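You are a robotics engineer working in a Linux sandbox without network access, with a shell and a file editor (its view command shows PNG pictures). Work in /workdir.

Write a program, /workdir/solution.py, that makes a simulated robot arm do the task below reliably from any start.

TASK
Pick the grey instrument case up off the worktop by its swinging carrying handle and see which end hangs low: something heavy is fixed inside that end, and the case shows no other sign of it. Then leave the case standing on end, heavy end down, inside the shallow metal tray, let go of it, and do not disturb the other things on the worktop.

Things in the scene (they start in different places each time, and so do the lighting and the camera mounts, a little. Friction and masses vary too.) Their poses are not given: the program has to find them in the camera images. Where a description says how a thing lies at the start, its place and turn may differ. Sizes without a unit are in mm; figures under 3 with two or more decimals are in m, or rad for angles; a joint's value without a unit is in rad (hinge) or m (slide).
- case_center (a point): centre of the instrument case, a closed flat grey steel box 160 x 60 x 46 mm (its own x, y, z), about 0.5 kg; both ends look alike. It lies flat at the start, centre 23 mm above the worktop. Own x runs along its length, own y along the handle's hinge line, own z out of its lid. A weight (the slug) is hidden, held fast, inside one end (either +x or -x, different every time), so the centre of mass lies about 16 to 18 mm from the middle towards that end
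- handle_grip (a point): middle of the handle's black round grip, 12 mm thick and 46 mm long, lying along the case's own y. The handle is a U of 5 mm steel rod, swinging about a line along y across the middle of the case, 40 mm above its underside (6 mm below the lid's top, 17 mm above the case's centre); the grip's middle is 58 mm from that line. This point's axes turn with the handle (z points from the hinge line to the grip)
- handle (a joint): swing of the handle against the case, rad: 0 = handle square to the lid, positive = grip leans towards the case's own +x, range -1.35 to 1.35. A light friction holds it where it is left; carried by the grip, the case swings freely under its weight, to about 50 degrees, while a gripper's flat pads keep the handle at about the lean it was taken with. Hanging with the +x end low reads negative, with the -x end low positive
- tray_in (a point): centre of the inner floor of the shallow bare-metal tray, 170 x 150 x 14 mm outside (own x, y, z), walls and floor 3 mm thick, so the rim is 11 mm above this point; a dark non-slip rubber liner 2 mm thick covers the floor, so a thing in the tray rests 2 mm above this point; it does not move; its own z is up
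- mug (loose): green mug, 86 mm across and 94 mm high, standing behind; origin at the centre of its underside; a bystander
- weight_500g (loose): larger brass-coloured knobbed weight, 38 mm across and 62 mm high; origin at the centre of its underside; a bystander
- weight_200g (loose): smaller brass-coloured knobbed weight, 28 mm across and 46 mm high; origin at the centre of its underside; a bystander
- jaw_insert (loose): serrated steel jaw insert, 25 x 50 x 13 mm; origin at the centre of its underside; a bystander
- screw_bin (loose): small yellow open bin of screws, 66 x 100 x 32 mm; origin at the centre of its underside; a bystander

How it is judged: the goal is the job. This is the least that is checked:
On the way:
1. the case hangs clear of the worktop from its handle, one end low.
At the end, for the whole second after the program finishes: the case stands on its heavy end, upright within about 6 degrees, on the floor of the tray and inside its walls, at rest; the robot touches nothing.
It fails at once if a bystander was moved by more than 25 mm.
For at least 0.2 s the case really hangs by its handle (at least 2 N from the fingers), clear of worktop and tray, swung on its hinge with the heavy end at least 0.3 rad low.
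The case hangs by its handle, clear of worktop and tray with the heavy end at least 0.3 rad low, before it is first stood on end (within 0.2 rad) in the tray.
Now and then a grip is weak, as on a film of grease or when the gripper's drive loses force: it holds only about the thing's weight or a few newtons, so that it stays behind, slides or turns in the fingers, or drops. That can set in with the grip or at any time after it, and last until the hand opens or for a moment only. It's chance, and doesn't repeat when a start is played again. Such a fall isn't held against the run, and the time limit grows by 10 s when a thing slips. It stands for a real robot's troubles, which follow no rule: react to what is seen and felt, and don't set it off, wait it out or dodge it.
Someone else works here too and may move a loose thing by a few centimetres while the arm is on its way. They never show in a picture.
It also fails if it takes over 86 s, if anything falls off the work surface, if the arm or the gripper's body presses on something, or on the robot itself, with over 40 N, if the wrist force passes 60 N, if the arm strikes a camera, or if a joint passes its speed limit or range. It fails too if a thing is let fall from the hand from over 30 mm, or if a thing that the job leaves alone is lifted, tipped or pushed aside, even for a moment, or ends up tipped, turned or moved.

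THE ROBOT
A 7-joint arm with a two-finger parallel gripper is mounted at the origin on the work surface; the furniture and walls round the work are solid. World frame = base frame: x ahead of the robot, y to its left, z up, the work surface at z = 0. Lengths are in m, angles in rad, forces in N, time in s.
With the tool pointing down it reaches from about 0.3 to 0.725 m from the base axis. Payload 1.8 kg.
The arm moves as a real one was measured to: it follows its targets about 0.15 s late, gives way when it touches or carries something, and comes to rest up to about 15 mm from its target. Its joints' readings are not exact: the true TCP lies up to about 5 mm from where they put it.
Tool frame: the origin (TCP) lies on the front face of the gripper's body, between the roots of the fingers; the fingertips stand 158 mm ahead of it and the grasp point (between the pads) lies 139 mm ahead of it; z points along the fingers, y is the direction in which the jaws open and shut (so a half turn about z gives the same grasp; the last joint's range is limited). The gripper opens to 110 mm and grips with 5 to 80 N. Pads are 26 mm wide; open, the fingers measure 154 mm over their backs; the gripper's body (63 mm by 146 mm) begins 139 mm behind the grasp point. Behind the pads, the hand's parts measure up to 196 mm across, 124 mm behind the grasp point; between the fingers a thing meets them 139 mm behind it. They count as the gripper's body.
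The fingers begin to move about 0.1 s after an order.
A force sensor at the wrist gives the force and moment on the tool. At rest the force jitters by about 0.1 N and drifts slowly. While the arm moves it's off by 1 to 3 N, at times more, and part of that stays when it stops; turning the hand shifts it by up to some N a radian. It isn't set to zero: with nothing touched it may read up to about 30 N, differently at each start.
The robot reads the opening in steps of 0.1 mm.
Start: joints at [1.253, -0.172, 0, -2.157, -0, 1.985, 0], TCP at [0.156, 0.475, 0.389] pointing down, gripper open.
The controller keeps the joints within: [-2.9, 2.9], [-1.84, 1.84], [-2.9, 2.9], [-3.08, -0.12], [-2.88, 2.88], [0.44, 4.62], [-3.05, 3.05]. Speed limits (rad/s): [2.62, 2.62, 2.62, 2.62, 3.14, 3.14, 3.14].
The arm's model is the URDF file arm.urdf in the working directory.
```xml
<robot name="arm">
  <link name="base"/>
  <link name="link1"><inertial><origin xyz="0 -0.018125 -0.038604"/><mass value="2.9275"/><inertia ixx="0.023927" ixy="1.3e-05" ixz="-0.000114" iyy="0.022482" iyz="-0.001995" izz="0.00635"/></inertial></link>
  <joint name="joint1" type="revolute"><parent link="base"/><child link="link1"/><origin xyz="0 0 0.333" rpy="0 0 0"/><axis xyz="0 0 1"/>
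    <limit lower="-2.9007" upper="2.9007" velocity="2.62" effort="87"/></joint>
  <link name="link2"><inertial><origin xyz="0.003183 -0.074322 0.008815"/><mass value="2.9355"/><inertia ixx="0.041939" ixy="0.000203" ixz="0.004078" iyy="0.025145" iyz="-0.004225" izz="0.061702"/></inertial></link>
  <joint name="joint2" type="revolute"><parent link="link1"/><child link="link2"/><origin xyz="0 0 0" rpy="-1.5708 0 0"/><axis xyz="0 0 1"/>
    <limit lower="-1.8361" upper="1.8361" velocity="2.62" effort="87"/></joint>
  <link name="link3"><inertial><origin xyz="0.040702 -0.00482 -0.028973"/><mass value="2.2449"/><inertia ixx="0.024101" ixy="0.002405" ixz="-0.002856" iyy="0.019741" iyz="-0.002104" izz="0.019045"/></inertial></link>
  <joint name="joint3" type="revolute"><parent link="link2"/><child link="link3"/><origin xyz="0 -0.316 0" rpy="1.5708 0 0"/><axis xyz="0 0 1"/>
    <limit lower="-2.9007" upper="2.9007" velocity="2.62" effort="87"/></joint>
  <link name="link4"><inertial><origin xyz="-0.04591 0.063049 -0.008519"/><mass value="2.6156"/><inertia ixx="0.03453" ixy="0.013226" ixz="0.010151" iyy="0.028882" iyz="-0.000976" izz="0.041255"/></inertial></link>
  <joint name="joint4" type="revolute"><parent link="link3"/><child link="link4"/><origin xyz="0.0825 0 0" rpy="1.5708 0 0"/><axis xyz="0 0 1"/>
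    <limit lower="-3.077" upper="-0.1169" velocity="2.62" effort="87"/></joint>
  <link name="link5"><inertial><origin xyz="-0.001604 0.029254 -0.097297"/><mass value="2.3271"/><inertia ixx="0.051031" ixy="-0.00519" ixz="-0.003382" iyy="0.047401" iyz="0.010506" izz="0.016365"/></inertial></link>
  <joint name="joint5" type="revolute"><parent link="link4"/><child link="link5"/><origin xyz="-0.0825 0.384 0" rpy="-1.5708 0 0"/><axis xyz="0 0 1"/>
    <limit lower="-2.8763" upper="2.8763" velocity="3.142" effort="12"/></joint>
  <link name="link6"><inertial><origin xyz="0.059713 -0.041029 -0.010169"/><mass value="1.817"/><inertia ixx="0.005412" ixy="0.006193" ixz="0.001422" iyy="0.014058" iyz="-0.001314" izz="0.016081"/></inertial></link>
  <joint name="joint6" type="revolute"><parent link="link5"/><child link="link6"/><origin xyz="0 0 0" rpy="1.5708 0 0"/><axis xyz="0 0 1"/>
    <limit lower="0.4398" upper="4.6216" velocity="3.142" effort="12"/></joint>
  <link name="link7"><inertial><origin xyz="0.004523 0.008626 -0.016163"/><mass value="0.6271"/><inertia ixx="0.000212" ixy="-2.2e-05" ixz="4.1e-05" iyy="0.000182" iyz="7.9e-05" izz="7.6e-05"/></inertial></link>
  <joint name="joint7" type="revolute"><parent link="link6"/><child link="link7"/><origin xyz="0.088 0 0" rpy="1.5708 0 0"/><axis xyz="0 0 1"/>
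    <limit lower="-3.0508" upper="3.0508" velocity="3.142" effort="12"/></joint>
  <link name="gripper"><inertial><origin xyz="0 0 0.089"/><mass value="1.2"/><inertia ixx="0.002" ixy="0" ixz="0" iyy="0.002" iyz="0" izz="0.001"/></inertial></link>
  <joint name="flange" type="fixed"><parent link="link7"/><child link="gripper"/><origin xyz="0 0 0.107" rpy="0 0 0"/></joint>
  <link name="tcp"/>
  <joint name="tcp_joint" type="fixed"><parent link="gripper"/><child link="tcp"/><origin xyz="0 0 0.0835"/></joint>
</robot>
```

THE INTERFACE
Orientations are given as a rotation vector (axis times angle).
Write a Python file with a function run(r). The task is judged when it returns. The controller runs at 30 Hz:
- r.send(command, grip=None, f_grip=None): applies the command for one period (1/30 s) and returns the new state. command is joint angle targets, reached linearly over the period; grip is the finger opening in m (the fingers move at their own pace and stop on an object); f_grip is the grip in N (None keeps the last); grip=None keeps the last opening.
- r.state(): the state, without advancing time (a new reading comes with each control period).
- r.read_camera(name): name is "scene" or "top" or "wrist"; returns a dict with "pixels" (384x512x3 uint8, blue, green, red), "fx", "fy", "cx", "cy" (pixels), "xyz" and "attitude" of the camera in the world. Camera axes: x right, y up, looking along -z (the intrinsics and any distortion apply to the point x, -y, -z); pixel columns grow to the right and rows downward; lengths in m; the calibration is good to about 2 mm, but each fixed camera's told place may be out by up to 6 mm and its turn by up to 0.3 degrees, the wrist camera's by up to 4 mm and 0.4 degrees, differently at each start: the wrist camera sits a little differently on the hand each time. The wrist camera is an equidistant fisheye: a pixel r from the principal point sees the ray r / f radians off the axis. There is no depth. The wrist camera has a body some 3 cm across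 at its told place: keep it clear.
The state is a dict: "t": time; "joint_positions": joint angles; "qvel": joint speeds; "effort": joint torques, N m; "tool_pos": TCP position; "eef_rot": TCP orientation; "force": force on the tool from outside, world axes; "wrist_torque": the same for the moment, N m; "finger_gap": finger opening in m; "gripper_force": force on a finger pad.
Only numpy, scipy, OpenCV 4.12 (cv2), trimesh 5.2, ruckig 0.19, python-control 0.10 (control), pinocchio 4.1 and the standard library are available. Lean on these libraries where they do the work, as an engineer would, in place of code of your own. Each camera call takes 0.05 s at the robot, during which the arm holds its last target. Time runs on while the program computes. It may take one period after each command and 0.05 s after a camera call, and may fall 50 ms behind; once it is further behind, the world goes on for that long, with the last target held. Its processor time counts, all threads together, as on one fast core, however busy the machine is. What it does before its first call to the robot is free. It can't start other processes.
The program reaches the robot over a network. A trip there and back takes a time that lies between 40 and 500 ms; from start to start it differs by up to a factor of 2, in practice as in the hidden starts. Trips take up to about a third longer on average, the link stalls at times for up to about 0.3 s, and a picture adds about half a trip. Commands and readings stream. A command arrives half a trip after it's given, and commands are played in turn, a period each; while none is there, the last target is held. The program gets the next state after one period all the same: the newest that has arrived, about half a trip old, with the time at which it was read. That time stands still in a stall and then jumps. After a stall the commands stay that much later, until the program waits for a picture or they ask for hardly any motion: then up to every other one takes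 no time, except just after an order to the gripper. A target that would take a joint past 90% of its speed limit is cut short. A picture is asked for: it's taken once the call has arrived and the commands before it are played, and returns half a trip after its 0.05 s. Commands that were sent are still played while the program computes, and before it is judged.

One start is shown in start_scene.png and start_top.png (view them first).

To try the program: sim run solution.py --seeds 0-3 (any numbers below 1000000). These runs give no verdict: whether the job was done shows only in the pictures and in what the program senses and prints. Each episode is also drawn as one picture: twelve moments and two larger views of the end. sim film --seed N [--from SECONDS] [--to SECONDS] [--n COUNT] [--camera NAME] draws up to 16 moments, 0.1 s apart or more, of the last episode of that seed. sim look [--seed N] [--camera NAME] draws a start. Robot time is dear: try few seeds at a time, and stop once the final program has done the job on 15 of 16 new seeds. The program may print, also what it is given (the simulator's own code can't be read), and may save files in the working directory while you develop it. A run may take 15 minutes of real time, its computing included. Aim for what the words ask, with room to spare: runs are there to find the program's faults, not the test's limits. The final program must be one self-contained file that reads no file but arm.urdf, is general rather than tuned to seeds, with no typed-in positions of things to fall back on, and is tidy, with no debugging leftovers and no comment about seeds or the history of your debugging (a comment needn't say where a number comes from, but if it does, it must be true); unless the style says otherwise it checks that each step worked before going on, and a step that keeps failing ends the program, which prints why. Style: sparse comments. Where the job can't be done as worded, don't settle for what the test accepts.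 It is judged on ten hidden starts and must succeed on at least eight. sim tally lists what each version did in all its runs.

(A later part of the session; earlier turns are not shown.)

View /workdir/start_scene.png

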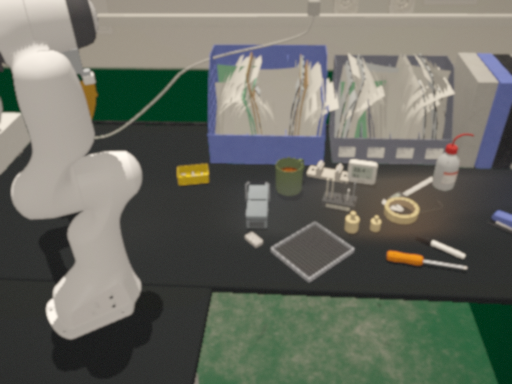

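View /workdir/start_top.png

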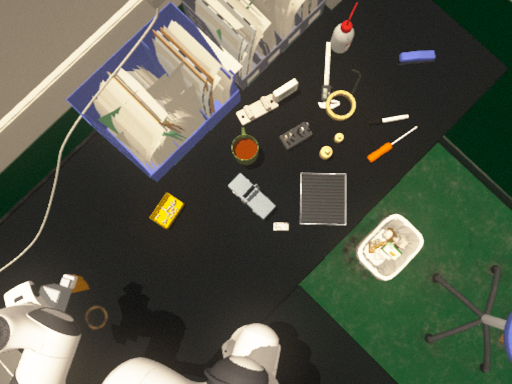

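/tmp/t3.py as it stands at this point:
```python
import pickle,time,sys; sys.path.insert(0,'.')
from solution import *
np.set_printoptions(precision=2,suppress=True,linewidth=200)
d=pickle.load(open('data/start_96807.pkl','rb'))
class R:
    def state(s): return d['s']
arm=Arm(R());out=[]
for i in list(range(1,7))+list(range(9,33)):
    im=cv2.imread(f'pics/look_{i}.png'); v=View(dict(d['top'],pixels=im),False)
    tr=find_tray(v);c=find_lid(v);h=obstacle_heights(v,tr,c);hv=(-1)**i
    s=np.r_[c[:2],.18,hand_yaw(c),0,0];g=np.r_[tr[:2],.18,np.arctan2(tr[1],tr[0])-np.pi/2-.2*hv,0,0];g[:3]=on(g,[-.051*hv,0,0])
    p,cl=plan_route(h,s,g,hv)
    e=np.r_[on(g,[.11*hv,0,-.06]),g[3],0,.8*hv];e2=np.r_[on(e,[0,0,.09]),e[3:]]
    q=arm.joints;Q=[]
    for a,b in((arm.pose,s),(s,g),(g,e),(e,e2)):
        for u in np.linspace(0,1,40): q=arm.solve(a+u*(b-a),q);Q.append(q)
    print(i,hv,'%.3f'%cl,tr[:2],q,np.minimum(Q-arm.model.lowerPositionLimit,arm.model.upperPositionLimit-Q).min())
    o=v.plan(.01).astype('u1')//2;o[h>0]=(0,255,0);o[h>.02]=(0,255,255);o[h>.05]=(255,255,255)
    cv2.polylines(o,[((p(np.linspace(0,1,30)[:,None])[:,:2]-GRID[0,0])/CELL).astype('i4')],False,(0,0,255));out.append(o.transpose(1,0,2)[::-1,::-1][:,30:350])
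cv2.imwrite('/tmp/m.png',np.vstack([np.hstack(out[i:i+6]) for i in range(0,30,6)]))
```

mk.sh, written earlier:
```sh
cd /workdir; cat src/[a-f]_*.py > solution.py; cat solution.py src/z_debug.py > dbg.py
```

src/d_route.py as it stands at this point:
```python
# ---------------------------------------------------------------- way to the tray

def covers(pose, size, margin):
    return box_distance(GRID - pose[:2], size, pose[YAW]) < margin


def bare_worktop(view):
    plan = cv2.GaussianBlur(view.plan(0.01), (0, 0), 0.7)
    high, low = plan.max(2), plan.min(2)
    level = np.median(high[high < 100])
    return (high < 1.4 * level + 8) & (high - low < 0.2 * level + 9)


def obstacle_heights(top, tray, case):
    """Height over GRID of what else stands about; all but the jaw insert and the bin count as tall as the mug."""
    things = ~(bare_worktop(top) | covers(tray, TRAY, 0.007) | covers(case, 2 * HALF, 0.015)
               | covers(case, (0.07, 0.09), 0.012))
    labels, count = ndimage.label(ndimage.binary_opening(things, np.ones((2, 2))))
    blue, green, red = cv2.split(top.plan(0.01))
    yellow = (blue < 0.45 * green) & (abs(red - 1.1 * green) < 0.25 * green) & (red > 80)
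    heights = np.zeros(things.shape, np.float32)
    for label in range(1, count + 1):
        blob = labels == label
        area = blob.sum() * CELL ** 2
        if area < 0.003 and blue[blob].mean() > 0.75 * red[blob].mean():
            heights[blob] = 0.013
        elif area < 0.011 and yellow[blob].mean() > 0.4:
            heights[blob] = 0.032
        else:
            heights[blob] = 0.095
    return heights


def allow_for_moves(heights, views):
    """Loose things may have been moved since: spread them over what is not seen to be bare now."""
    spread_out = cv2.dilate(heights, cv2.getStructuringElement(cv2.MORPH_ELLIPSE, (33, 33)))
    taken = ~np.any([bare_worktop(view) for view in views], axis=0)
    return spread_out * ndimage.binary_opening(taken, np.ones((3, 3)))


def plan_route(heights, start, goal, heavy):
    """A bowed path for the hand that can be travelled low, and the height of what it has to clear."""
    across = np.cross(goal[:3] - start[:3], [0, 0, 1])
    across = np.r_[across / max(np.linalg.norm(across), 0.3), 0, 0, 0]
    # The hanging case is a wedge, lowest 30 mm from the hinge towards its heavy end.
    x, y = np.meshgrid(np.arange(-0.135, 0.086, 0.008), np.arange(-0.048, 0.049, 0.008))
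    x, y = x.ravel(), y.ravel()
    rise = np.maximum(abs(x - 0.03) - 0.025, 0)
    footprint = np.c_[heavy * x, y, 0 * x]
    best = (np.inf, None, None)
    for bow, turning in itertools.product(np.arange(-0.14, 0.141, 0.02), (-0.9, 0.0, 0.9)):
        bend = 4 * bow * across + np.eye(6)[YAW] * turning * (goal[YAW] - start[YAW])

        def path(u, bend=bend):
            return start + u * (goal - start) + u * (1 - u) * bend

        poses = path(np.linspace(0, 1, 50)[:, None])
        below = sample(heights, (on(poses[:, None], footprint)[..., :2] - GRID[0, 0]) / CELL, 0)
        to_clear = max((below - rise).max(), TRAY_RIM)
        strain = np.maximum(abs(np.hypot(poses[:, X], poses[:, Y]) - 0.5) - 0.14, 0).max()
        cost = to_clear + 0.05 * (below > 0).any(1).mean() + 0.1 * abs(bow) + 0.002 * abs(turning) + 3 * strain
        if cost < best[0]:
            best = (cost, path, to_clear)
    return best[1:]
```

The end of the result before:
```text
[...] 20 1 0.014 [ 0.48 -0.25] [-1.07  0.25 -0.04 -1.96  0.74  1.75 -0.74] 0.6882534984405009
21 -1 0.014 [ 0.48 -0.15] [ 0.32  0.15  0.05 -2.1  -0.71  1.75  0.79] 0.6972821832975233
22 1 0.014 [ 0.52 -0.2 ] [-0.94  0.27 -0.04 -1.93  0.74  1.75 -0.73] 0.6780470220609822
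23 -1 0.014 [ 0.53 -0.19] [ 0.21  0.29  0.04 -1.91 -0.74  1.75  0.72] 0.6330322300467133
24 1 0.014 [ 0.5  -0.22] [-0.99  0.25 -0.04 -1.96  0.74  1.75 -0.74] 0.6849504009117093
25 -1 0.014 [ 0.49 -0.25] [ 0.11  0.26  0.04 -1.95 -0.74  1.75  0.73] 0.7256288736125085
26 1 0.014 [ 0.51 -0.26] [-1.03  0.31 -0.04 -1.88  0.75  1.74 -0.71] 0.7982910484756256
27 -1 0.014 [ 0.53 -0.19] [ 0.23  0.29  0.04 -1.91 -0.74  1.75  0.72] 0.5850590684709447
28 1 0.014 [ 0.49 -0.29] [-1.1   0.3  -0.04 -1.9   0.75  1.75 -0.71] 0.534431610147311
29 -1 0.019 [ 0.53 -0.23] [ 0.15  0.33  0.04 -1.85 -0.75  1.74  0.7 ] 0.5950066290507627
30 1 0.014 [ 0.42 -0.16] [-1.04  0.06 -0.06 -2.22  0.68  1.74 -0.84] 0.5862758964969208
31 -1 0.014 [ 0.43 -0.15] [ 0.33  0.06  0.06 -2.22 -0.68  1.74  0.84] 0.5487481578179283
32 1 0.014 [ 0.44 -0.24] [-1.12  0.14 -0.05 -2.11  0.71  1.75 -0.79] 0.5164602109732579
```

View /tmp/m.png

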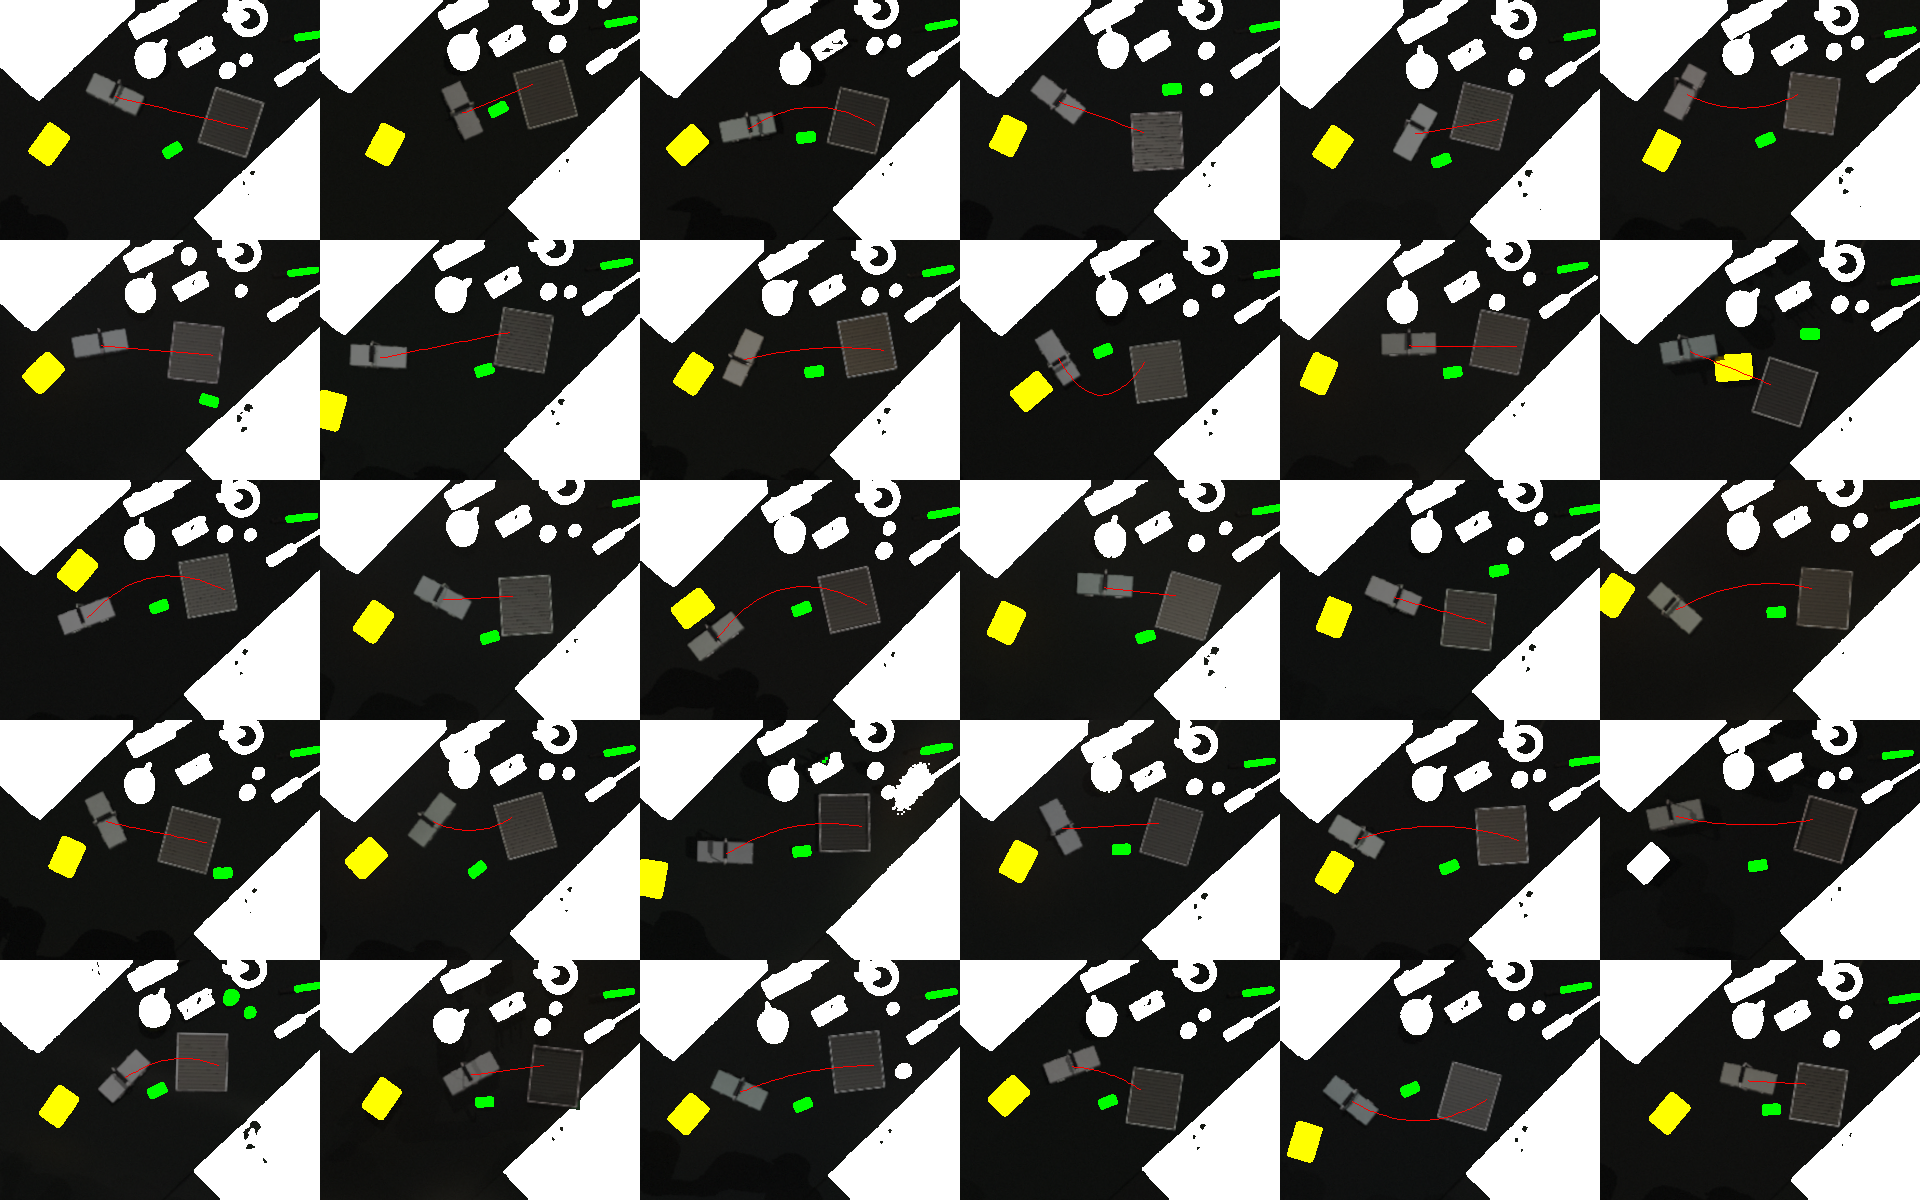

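```bash
cd /workdir; python3 - <<'E'
s=open('src/d_route.py').read()
s=s.replace("(abs(red - 1.1 * green) < 0.25 * green) & (red > 80)","(abs(red - 1.2 * green) < 0.35 * green) & (red > 60)")
s=s.replace("""        if area < 0.003 and blue[blob].mean() > 0.75 * red[blob].mean():""","""        short, long = sorted(cv2.minAreaRect(np.argwhere(blob))[1])
        if area < 0.0025 and long > 1.5 * short and blue[blob].mean() > 0.75 * red[blob].mean():""")
open('src/d_route.py','w').write(s)
E
sh mk.sh; OMP_NUM_THREADS=1 python3 /tmp/t3.py | cut -d' ' -f3 | xargs; sim run dbg.py --seeds 10-11 | tee /tmp/out; python3 show.py $(grep -o 'data/r[0-9]*' /tmp/out | cut -c7-)
```

View /tmp/m.png

View /tmp/m2.png

```text
0.014 0.014 0.014 0.014 0.014 0.014 0.014 0.014 0.014 0.014 0.014 0.032 0.014 0.014 0.014 0.014 0.014 0.014 0.014 0.014 0.014 0.014 0.014 0.014 0.014 0.014 0.019 0.014 0.014 0.014
seed 10: ran (26.23 s, 1.19 s of it while the program computed)
  peaks (forces smoothed over 0.04 s; joint_speed as a share of its limit): {'wrist_N': 5.65, 'joint_speed': 0.28}
  printed:
     t3.8 fit [ 0.517  0.01   0.022 -1.59   0.001  0.   ] q0.92  err [ 3  0 -1  2  7  2] F [ 0.2  0.3 -0.1] g0
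       lean 0.04
     t6.2 fit [ 0.517  0.011  0.022 -1.586  0.002 -0.001] q0.92  err [ 0  0 -1  1 -3  1] F [-0.4 -0.   0.1] g0
       lean 0.06
     t10.2 fit [ 0.517  0.025  0.109 -1.589  0.013  0.741] q0.95 [-0.    -0.001  0.     0.042] err [0 1 0 2 2 4] F [-0.3  0.3 -5.5] g50
    the case hangs 42 degrees low at its right end in the wrist picture (5.7 N)
       clear 0.014
     t13.4 fit [ 0.563 -0.205  0.108 -2.225 -0.011  0.753] q0.66 [-0.    -0.    -0.     0.038] err [ 1 -1 -1  3  1  2] F [ 0.3  0.1 -4.8] g50
     t21.7 fit [ 0.523 -0.252  0.083 -2.224 -0.02   1.531] q0.74 [ 0.    -0.002 -0.     0.072] err [ 0  2  1  1 -2  7] F [0.2 1.1 0.5] g50
     t24.7 fit [ 0.521 -0.255  0.084 -2.209 -0.026  1.565] q0.73  err [ 0 -2  0  2 10 -2] F [ 0.3 -0.2  0.1] g0
    the case stands on its heavy end, about 35 mm from the tray's nearest wall
    data/r26600.pkl
seed 11: ran (26.53 s, 1.18 s of it while the program computed)
  peaks (forces smoothed over 0.04 s; joint_speed as a share of its limit): {'wrist_N': 5.86, 'joint_speed': 0.25}
  printed:
     t3.4 fit [ 0.522  0.145  0.022 -1.411  0.    -0.001] q0.91  err [ 3  1 -1  2  6  2] F [-0.1 -0.   0.2] g0
       lean -0.32
     t5.7 fit [ 0.521  0.147  0.022 -1.409  0.    -0.   ] q0.93  err [ 0  0 -2  3 -2  1] F [-0.4 -0.2  0.2] g0
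       lean -0.32
     t9.5 fit [ 0.519  0.159  0.11  -1.409  0.008  0.738] q0.95 [-0.    -0.001  0.002  0.03 ] err [ 0  1 -1  3  1  3] F [-0.2 -0.4 -5.2] g50
    the case hangs 42 degrees low at its right end in the wrist picture (5.4 N)
       clear 0.032
     t13.5 fit [ 0.43  -0.074  0.126 -2.085 -0.04   0.742] q0.64 [0.    0.    0.002 0.026] err [-2  0  0  2 -6  0] F [-0.   0.5 -5.2] g50
     t22.1 fit [ 0.397 -0.128  0.081 -2.079 -0.027  1.562] q0.71 [ 0.    -0.002  0.001  0.036] err [-1  1 -2  3 -3  0] F [-0.6  1.5 -0.8] g50
     t25.0 fit [ 0.397 -0.131  0.082 -2.062 -0.03   1.568] q0.74  err [ 0 -2  0  1 12 -5] F [-0.8 -0.3 -0. ] g0
    the case stands on its heavy end, about 43 mm from the tray's nearest wall
    data/r9662.pkl
seed 10 drawn, picture: /workdir/pics/film_5_10.png
seed 11 drawn, picture: /workdir/pics/film_5_11.png
2 run
```

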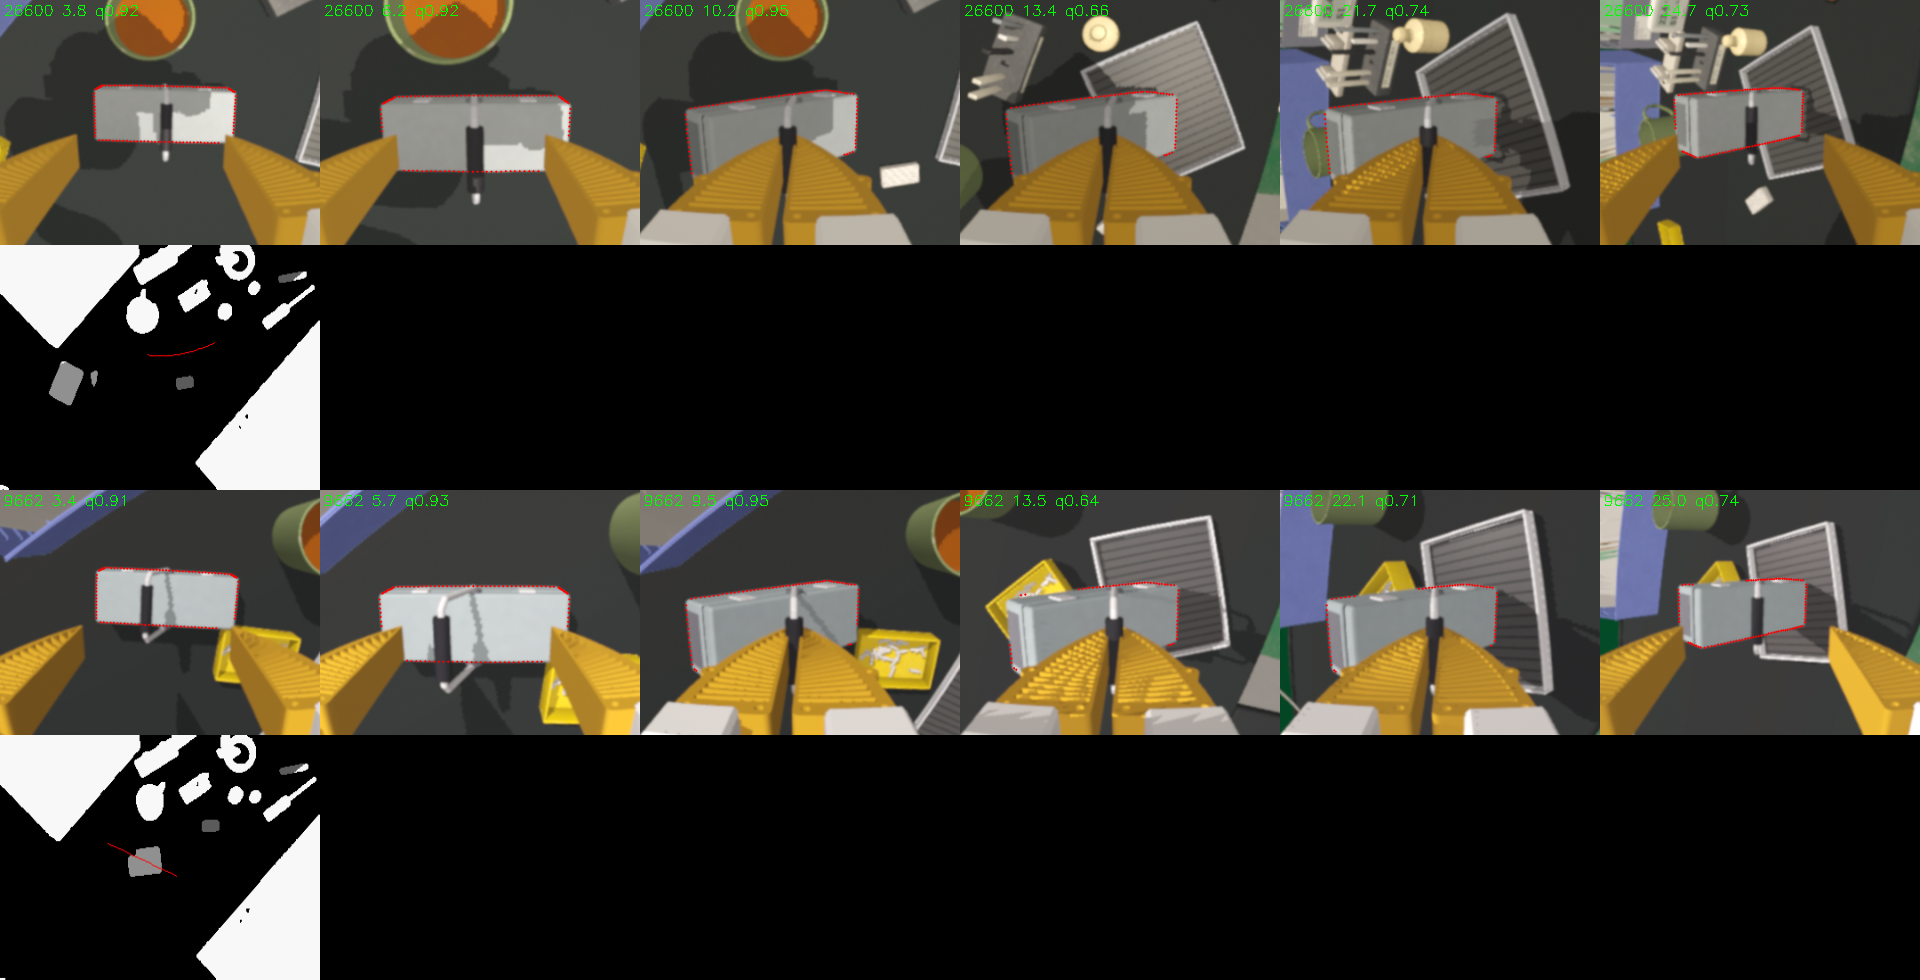

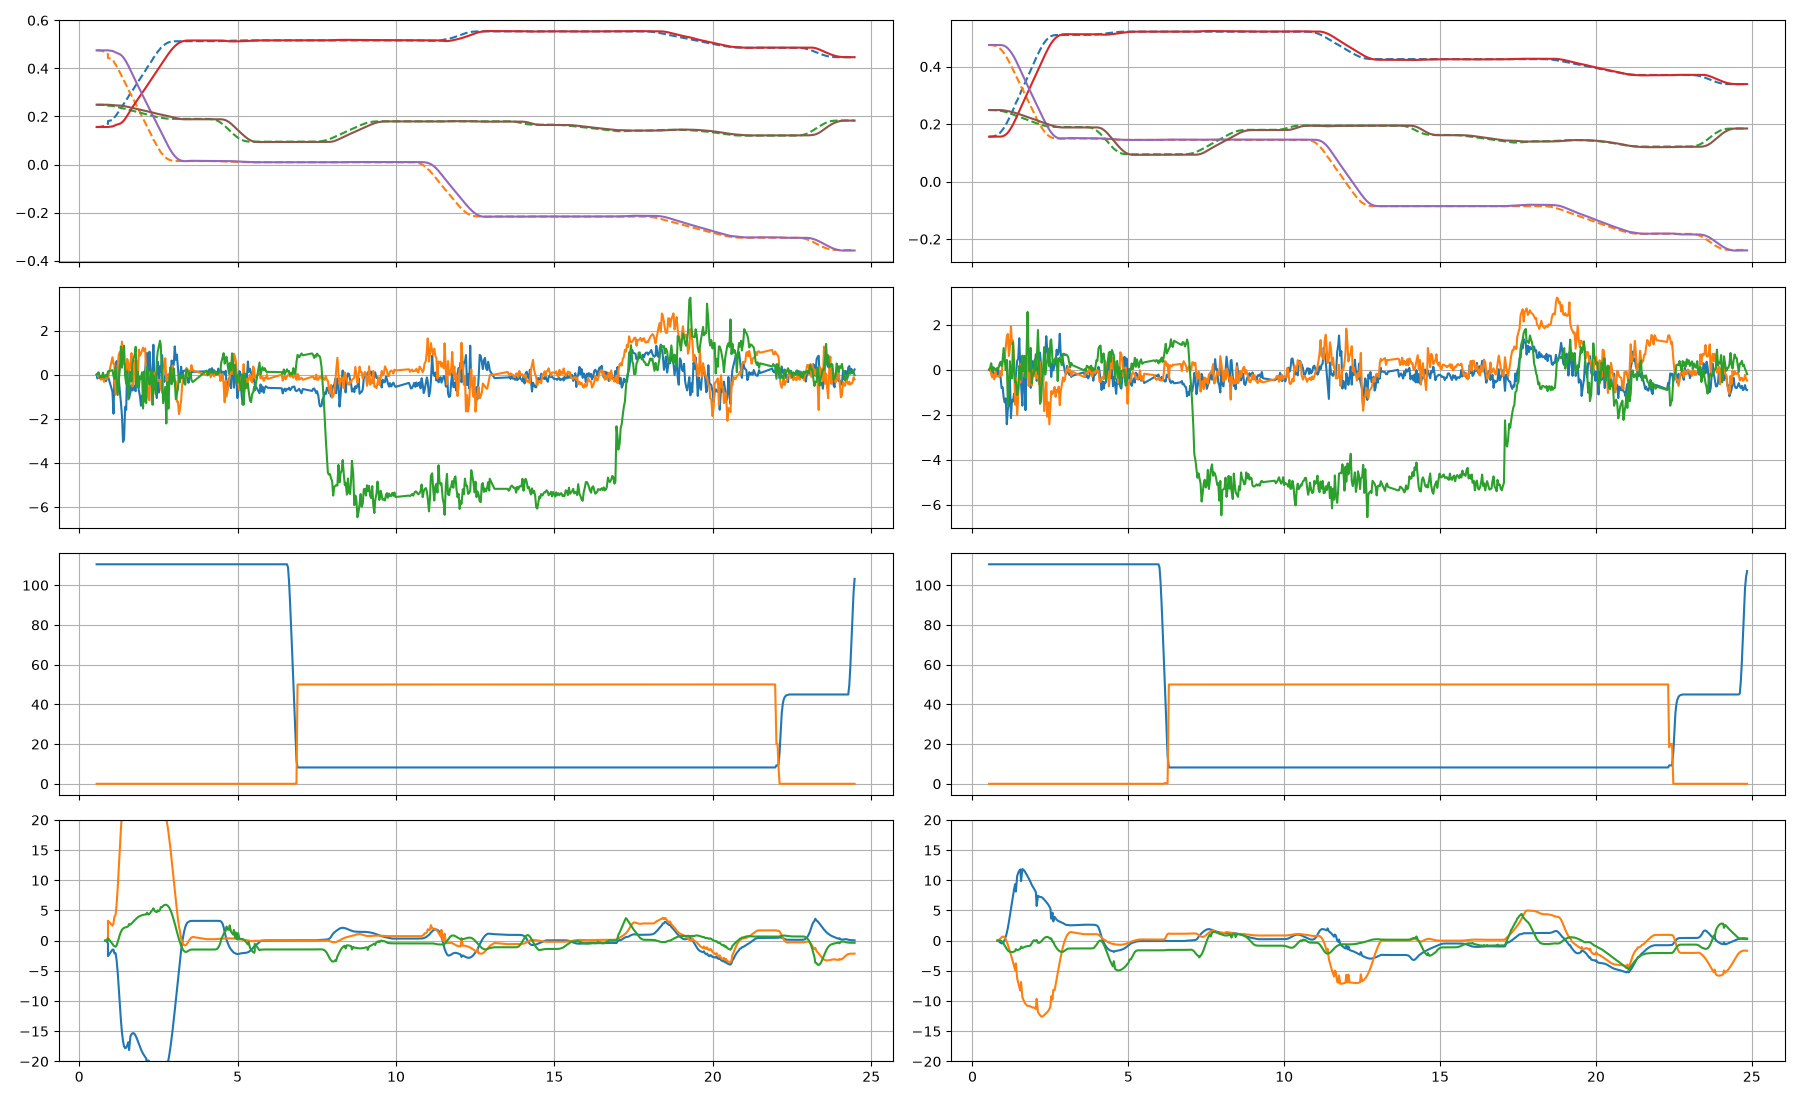

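View /workdir/pics/film_5_11.png

```bash
cd /workdir; sim run dbg.py --seeds 3-6 | tee /tmp/out; python3 show.py $(grep -o 'data/r[0-9]*' /tmp/out | cut -c7-)
```

View /tmp/m.png

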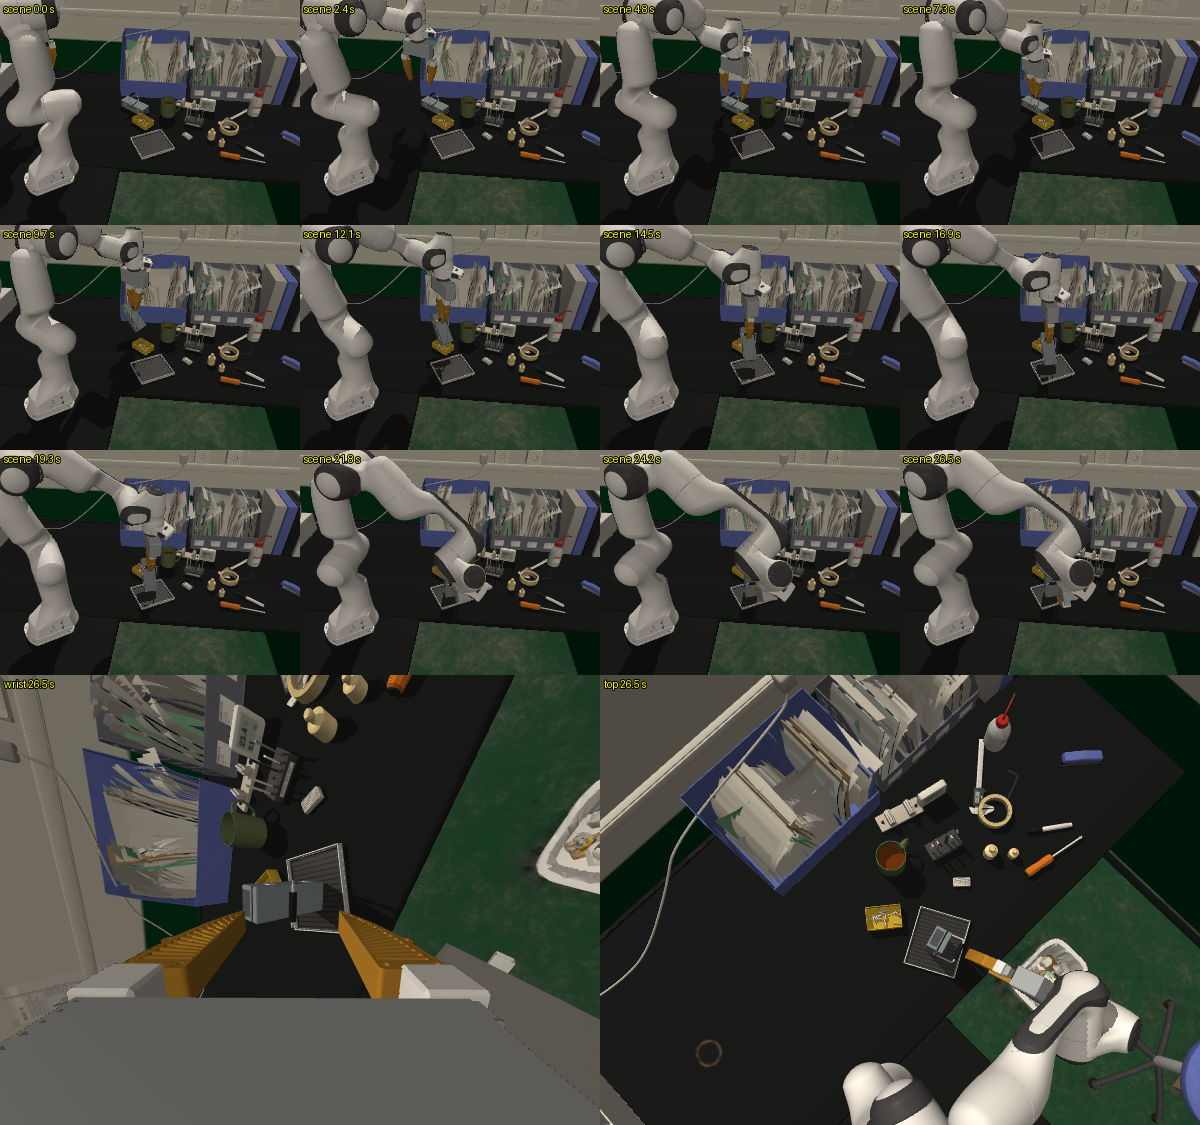

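```text
seed 3: ran (25.85 s, 1.25 s of it while the program computed)
  peaks (forces smoothed over 0.04 s; joint_speed as a share of its limit): {'wrist_N': 5.8, 'joint_speed': 0.24}
  printed:
     t3.7 fit [ 0.527  0.124  0.026 -2.265  0.003 -0.   ] q0.92  err [ 3  0 -1  3  5  5] F [-0.4 -0.6 -0.6] g0
       lean 0.16
     t5.9 fit [ 0.527  0.125  0.025 -2.264  0.004 -0.001] q0.89  err [ 0  0 -2  3 -2 -3] F [ 0.2 -0.5 -0.5] g0
       lean 0.16
     t9.7 fit [ 0.519  0.116  0.111 -2.266  0.004 -0.776] q0.87 [-0.    -0.001  0.001  0.001] err [ 0  0 -1  2  1  1] F [-0.5 -0.4 -5.8] g50
    the case hangs 44 degrees low at its left end in the wrist picture (5.2 N)
       clear 0.014
     t13.4 fit [ 0.391 -0.234  0.112 -1.767  0.004 -0.786] q0.84 [-0.    -0.001  0.002  0.008] err [-1 -1 -1 -2 -1  3] F [-0.1 -0.3 -6. ] g50
     t21.5 fit [ 0.404 -0.173  0.088 -1.782  0.022 -1.52 ] q0.51 [-0.    -0.001 -0.    -0.057] err [ 1  3  1 -3  4  5] F [-0.6  1.7  1.7] g50
     t24.4 fit [ 0.405 -0.168  0.09  -1.786  0.025 -1.581] q0.51  err [ 1  2  0 -2  8 10] F [-0.1 -0.2 -0.3] g0
    the case stands on its heavy end, about 40 mm from the tray's nearest wall
    data/r49612.pkl
seed 4: ran (26.53 s, 1.12 s of it while the program computed)
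  peaks (forces smoothed over 0.04 s; joint_speed as a share of its limit): {'wrist_N': 6.03, 'joint_speed': 0.4}
  printed:
     t3.6 fit [ 0.463  0.001  0.02  -0.546 -0.002 -0.   ] q0.77  err [ 1  1 -1 -1  3  4] F [0.4 0.4 0.1] g0
       lean 0.26
     t5.9 fit [ 0.463  0.002  0.02  -0.544 -0.003 -0.   ] q0.84  err [-1  0 -2 -1  0  6] F [ 0.4  0.5 -0.4] g0
       lean 0.26
     t9.9 fit [ 0.451  0.009  0.109 -0.542  0.004  0.727] q0.82 [-0.     0.001  0.     0.026] err [-1  1 -1 -1  4  2] F [ 0.1  0.1 -5.2] g50
    the case hangs 42 degrees low at its right end in the wrist picture (4.8 N)
       clear 0.014
     t13.3 fit [ 0.537 -0.132  0.109 -2.123 -0.007  0.732] q0.62 [-0.     0.     0.001  0.025] err [ 1 -1 -1  3  1  2] F [ 0.2  0.6 -5.4] g50
     t22.1 fit [ 0.501 -0.185  0.081 -2.118 -0.027  1.575] q0.68 [ 0.    -0.     0.     0.035] err [-1  1 -2  4 -4  1] F [ 0.1  2.2 -0.3] g50
     t25.0 fit [ 0.501 -0.186  0.082 -2.113 -0.029  1.566] q0.64  err [ 0 -2  0  1 10 -2] F [0.5 0.7 0. ] g0
    the case stands on its heavy end, about 38 mm from the tray's nearest wall
    data/r56291.pkl
seed 5: ran (84.93 s, 2.93 s of it while the program computed)
  peaks (forces smoothed over 0.04 s; joint_speed as a share of its limit): {'wrist_N': 6.1, 'joint_speed': 0.46}
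  printed:
     t3.6 fit [ 0.564  0.158  0.021 -0.52   0.    -0.   ] q0.83  err [ 1  1 -1  0  2  3] F [ 0.1 -0.3  0.1] g0
       lean 0.32
     t5.9 fit [ 0.564  0.16   0.021 -0.52  -0.001 -0.001] q0.88  err [-1  1 -2 -2  0  5] F [ 0.7 -0.6 -0.4] g0
       lean 0.32
     t9.8 fit [ 0.574  0.154  0.111 -0.514  0.006 -0.746] q0.81 [-0.     0.     0.003 -0.002] err [ 0  1 -2  2  4  4] F [ 0.4 -0.1 -5.2] g50
    the case hangs 43 degrees low at its left end in the wrist picture (4.8 N)
       clear 0.014
     t14.2 fit [ 0.516 -0.281  0.11  -1.751 -0.016 -0.746] q0.48 [-0.    -0.001  0.002 -0.004] err [ 1  0 -1 -1  2  2] F [ 0.7 -0.3 -5.6] g50
     t22.7 fit [ 0.529 -0.214  0.087 -1.78  -0.011 -1.579] q0.48 [-0.     0.002  0.004 -0.019] err [ 1  2  2 -3  5  1] F [-0.   1.5  2.5] g50
     t25.7 fit [ 0.527 -0.214  0.089 -1.765  0.025 -1.567] q0.42  err [ 1  2 -1 -3  6  7] F [ 0.8 -0.3 -0.4] g0
    setback at 25.7 s: the case is not standing in the tray
     t28.5 fit [ 0.526 -0.216  0.086 -1.786  0.018 -1.574] q0.35  err [ 1  2 -2 -3  5  8] F [ 0.4 -0.2 -0.6] g0
     t38.0 fit [ 0.336 -0.435  0.026 -2.393  0.002 -0.001] q0.29  err [ 1 -2 -1  2  2  2] F [ 0.7 -0.7 -0.1] g0
    setback at 38.0 s: the case is not lying below the hand
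     t40.8 fit [ 0.531 -0.226  0.084 -1.784  0.013 -1.575] q0.36  err [0 0 0 2 4 4] F [ 0.3 -0.7  0.3] g0
     t50.4 fit [ 0.335 -0.435  0.026 -2.388  0.001 -0.001] q0.29  err [ 1 -2 -1  2  1  2] F [ 0.3 -0.6  0.3] g0
    setback at 50.4 s: the case is not lying below the hand
     t53.2 fit [ 0.532 -0.225  0.084 -1.79   0.014 -1.574] q0.35  err [0 0 0 2 4 4] F [ 0.2 -0.7 -0. ] g0
     t63.0 fit [ 0.33  -0.441  0.027 -2.395  0.001 -0.001] q0.30  err [ 1 -2 -1  2  1  2] F [ 0.5 -0.5  0.2] g0
    setback at 63.0 s: the case is not lying below the hand
     t65.9 fit [ 0.566 -0.164  0.084 -1.965  0.06  -1.571] q0.31  err [0 0 0 2 4 4] F [ 0.5 -0.8 -0.1] g0
     t75.7 fit [ 0.329 -0.44   0.027 -2.396  0.001 -0.001] q0.31  err [ 1 -1 -1  2  2  3] F [ 0.3 -0.1 -0.6] g0
    setback at 75.7 s: the case is not lying below the hand
     t78.6 fit [ 0.56  -0.165  0.085 -2.248  0.062 -1.563] q0.32  err [0 0 0 2 4 4] F [ 0.6 -0.4  0.3] g0
    giving up after 5 attempts
    data/r482.pkl
seed 6: ran (27.17 s, 1.35 s of it while the program computed)
  peaks (forces smoothed over 0.04 s; joint_speed as a share of its limit): {'wrist_N': 5.86, 'joint_speed': 0.26}
  printed:
     t3.8 fit [ 0.507  0.106  0.025 -1.398  0.     0.   ] q0.88  err [ 2  1 -1  2  5  2] F [ 0.2 -0.3 -0. ] g0
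       lean 0.12
     t6.2 fit [ 0.508  0.108  0.026 -1.398  0.001 -0.001] q0.87  err [ 0  0 -1  2 -3  2] F [ 0.1 -0.4  0.2] g0
       lean 0.12
     t10.1 fit [ 0.508  0.113  0.113 -1.4   -0.025  0.923] q0.71 [-0.     0.001  0.001 -0.141] err [0 1 0 3 3 4] F [ 0.2 -0.6 -5.1] g50
    the case hangs 53 degrees low at its right end in the wrist picture (5.3 N)
       clear 0.014
     t13.9 fit [ 0.528 -0.124  0.111 -2.108 -0.015  0.775] q0.52 [ 0.    -0.001  0.     0.049] err [ 1  0 -1  3  2  2] F [-0.1 -0.7 -5.3] g50
     t22.6 fit [ 0.493 -0.176  0.084 -2.105 -0.018  1.542] q0.71 [-0.    -0.002 -0.     0.05 ] err [-1  0 -3  3 -3 -3] F [-0.5  1.1 -1. ] g50
     t25.6 fit [ 0.493 -0.179  0.085 -2.102 -0.027  1.564] q0.71  err [ 0 -2  0  1 10 -2] F [ 0.1 -0.2  0.5] g0
    the case stands on its heavy end, about 36 mm from the tray's nearest wall
    data/r78283.pkl
seed 3 drawn, picture: /workdir/pics/film_9_3.png
seed 4 drawn, picture: /workdir/pics/film_9_4.png
seed 5 drawn, picture: /workdir/pics/film_9_5.png
seed 6 drawn, picture: /workdir/pics/film_9_6.png
4 run
```

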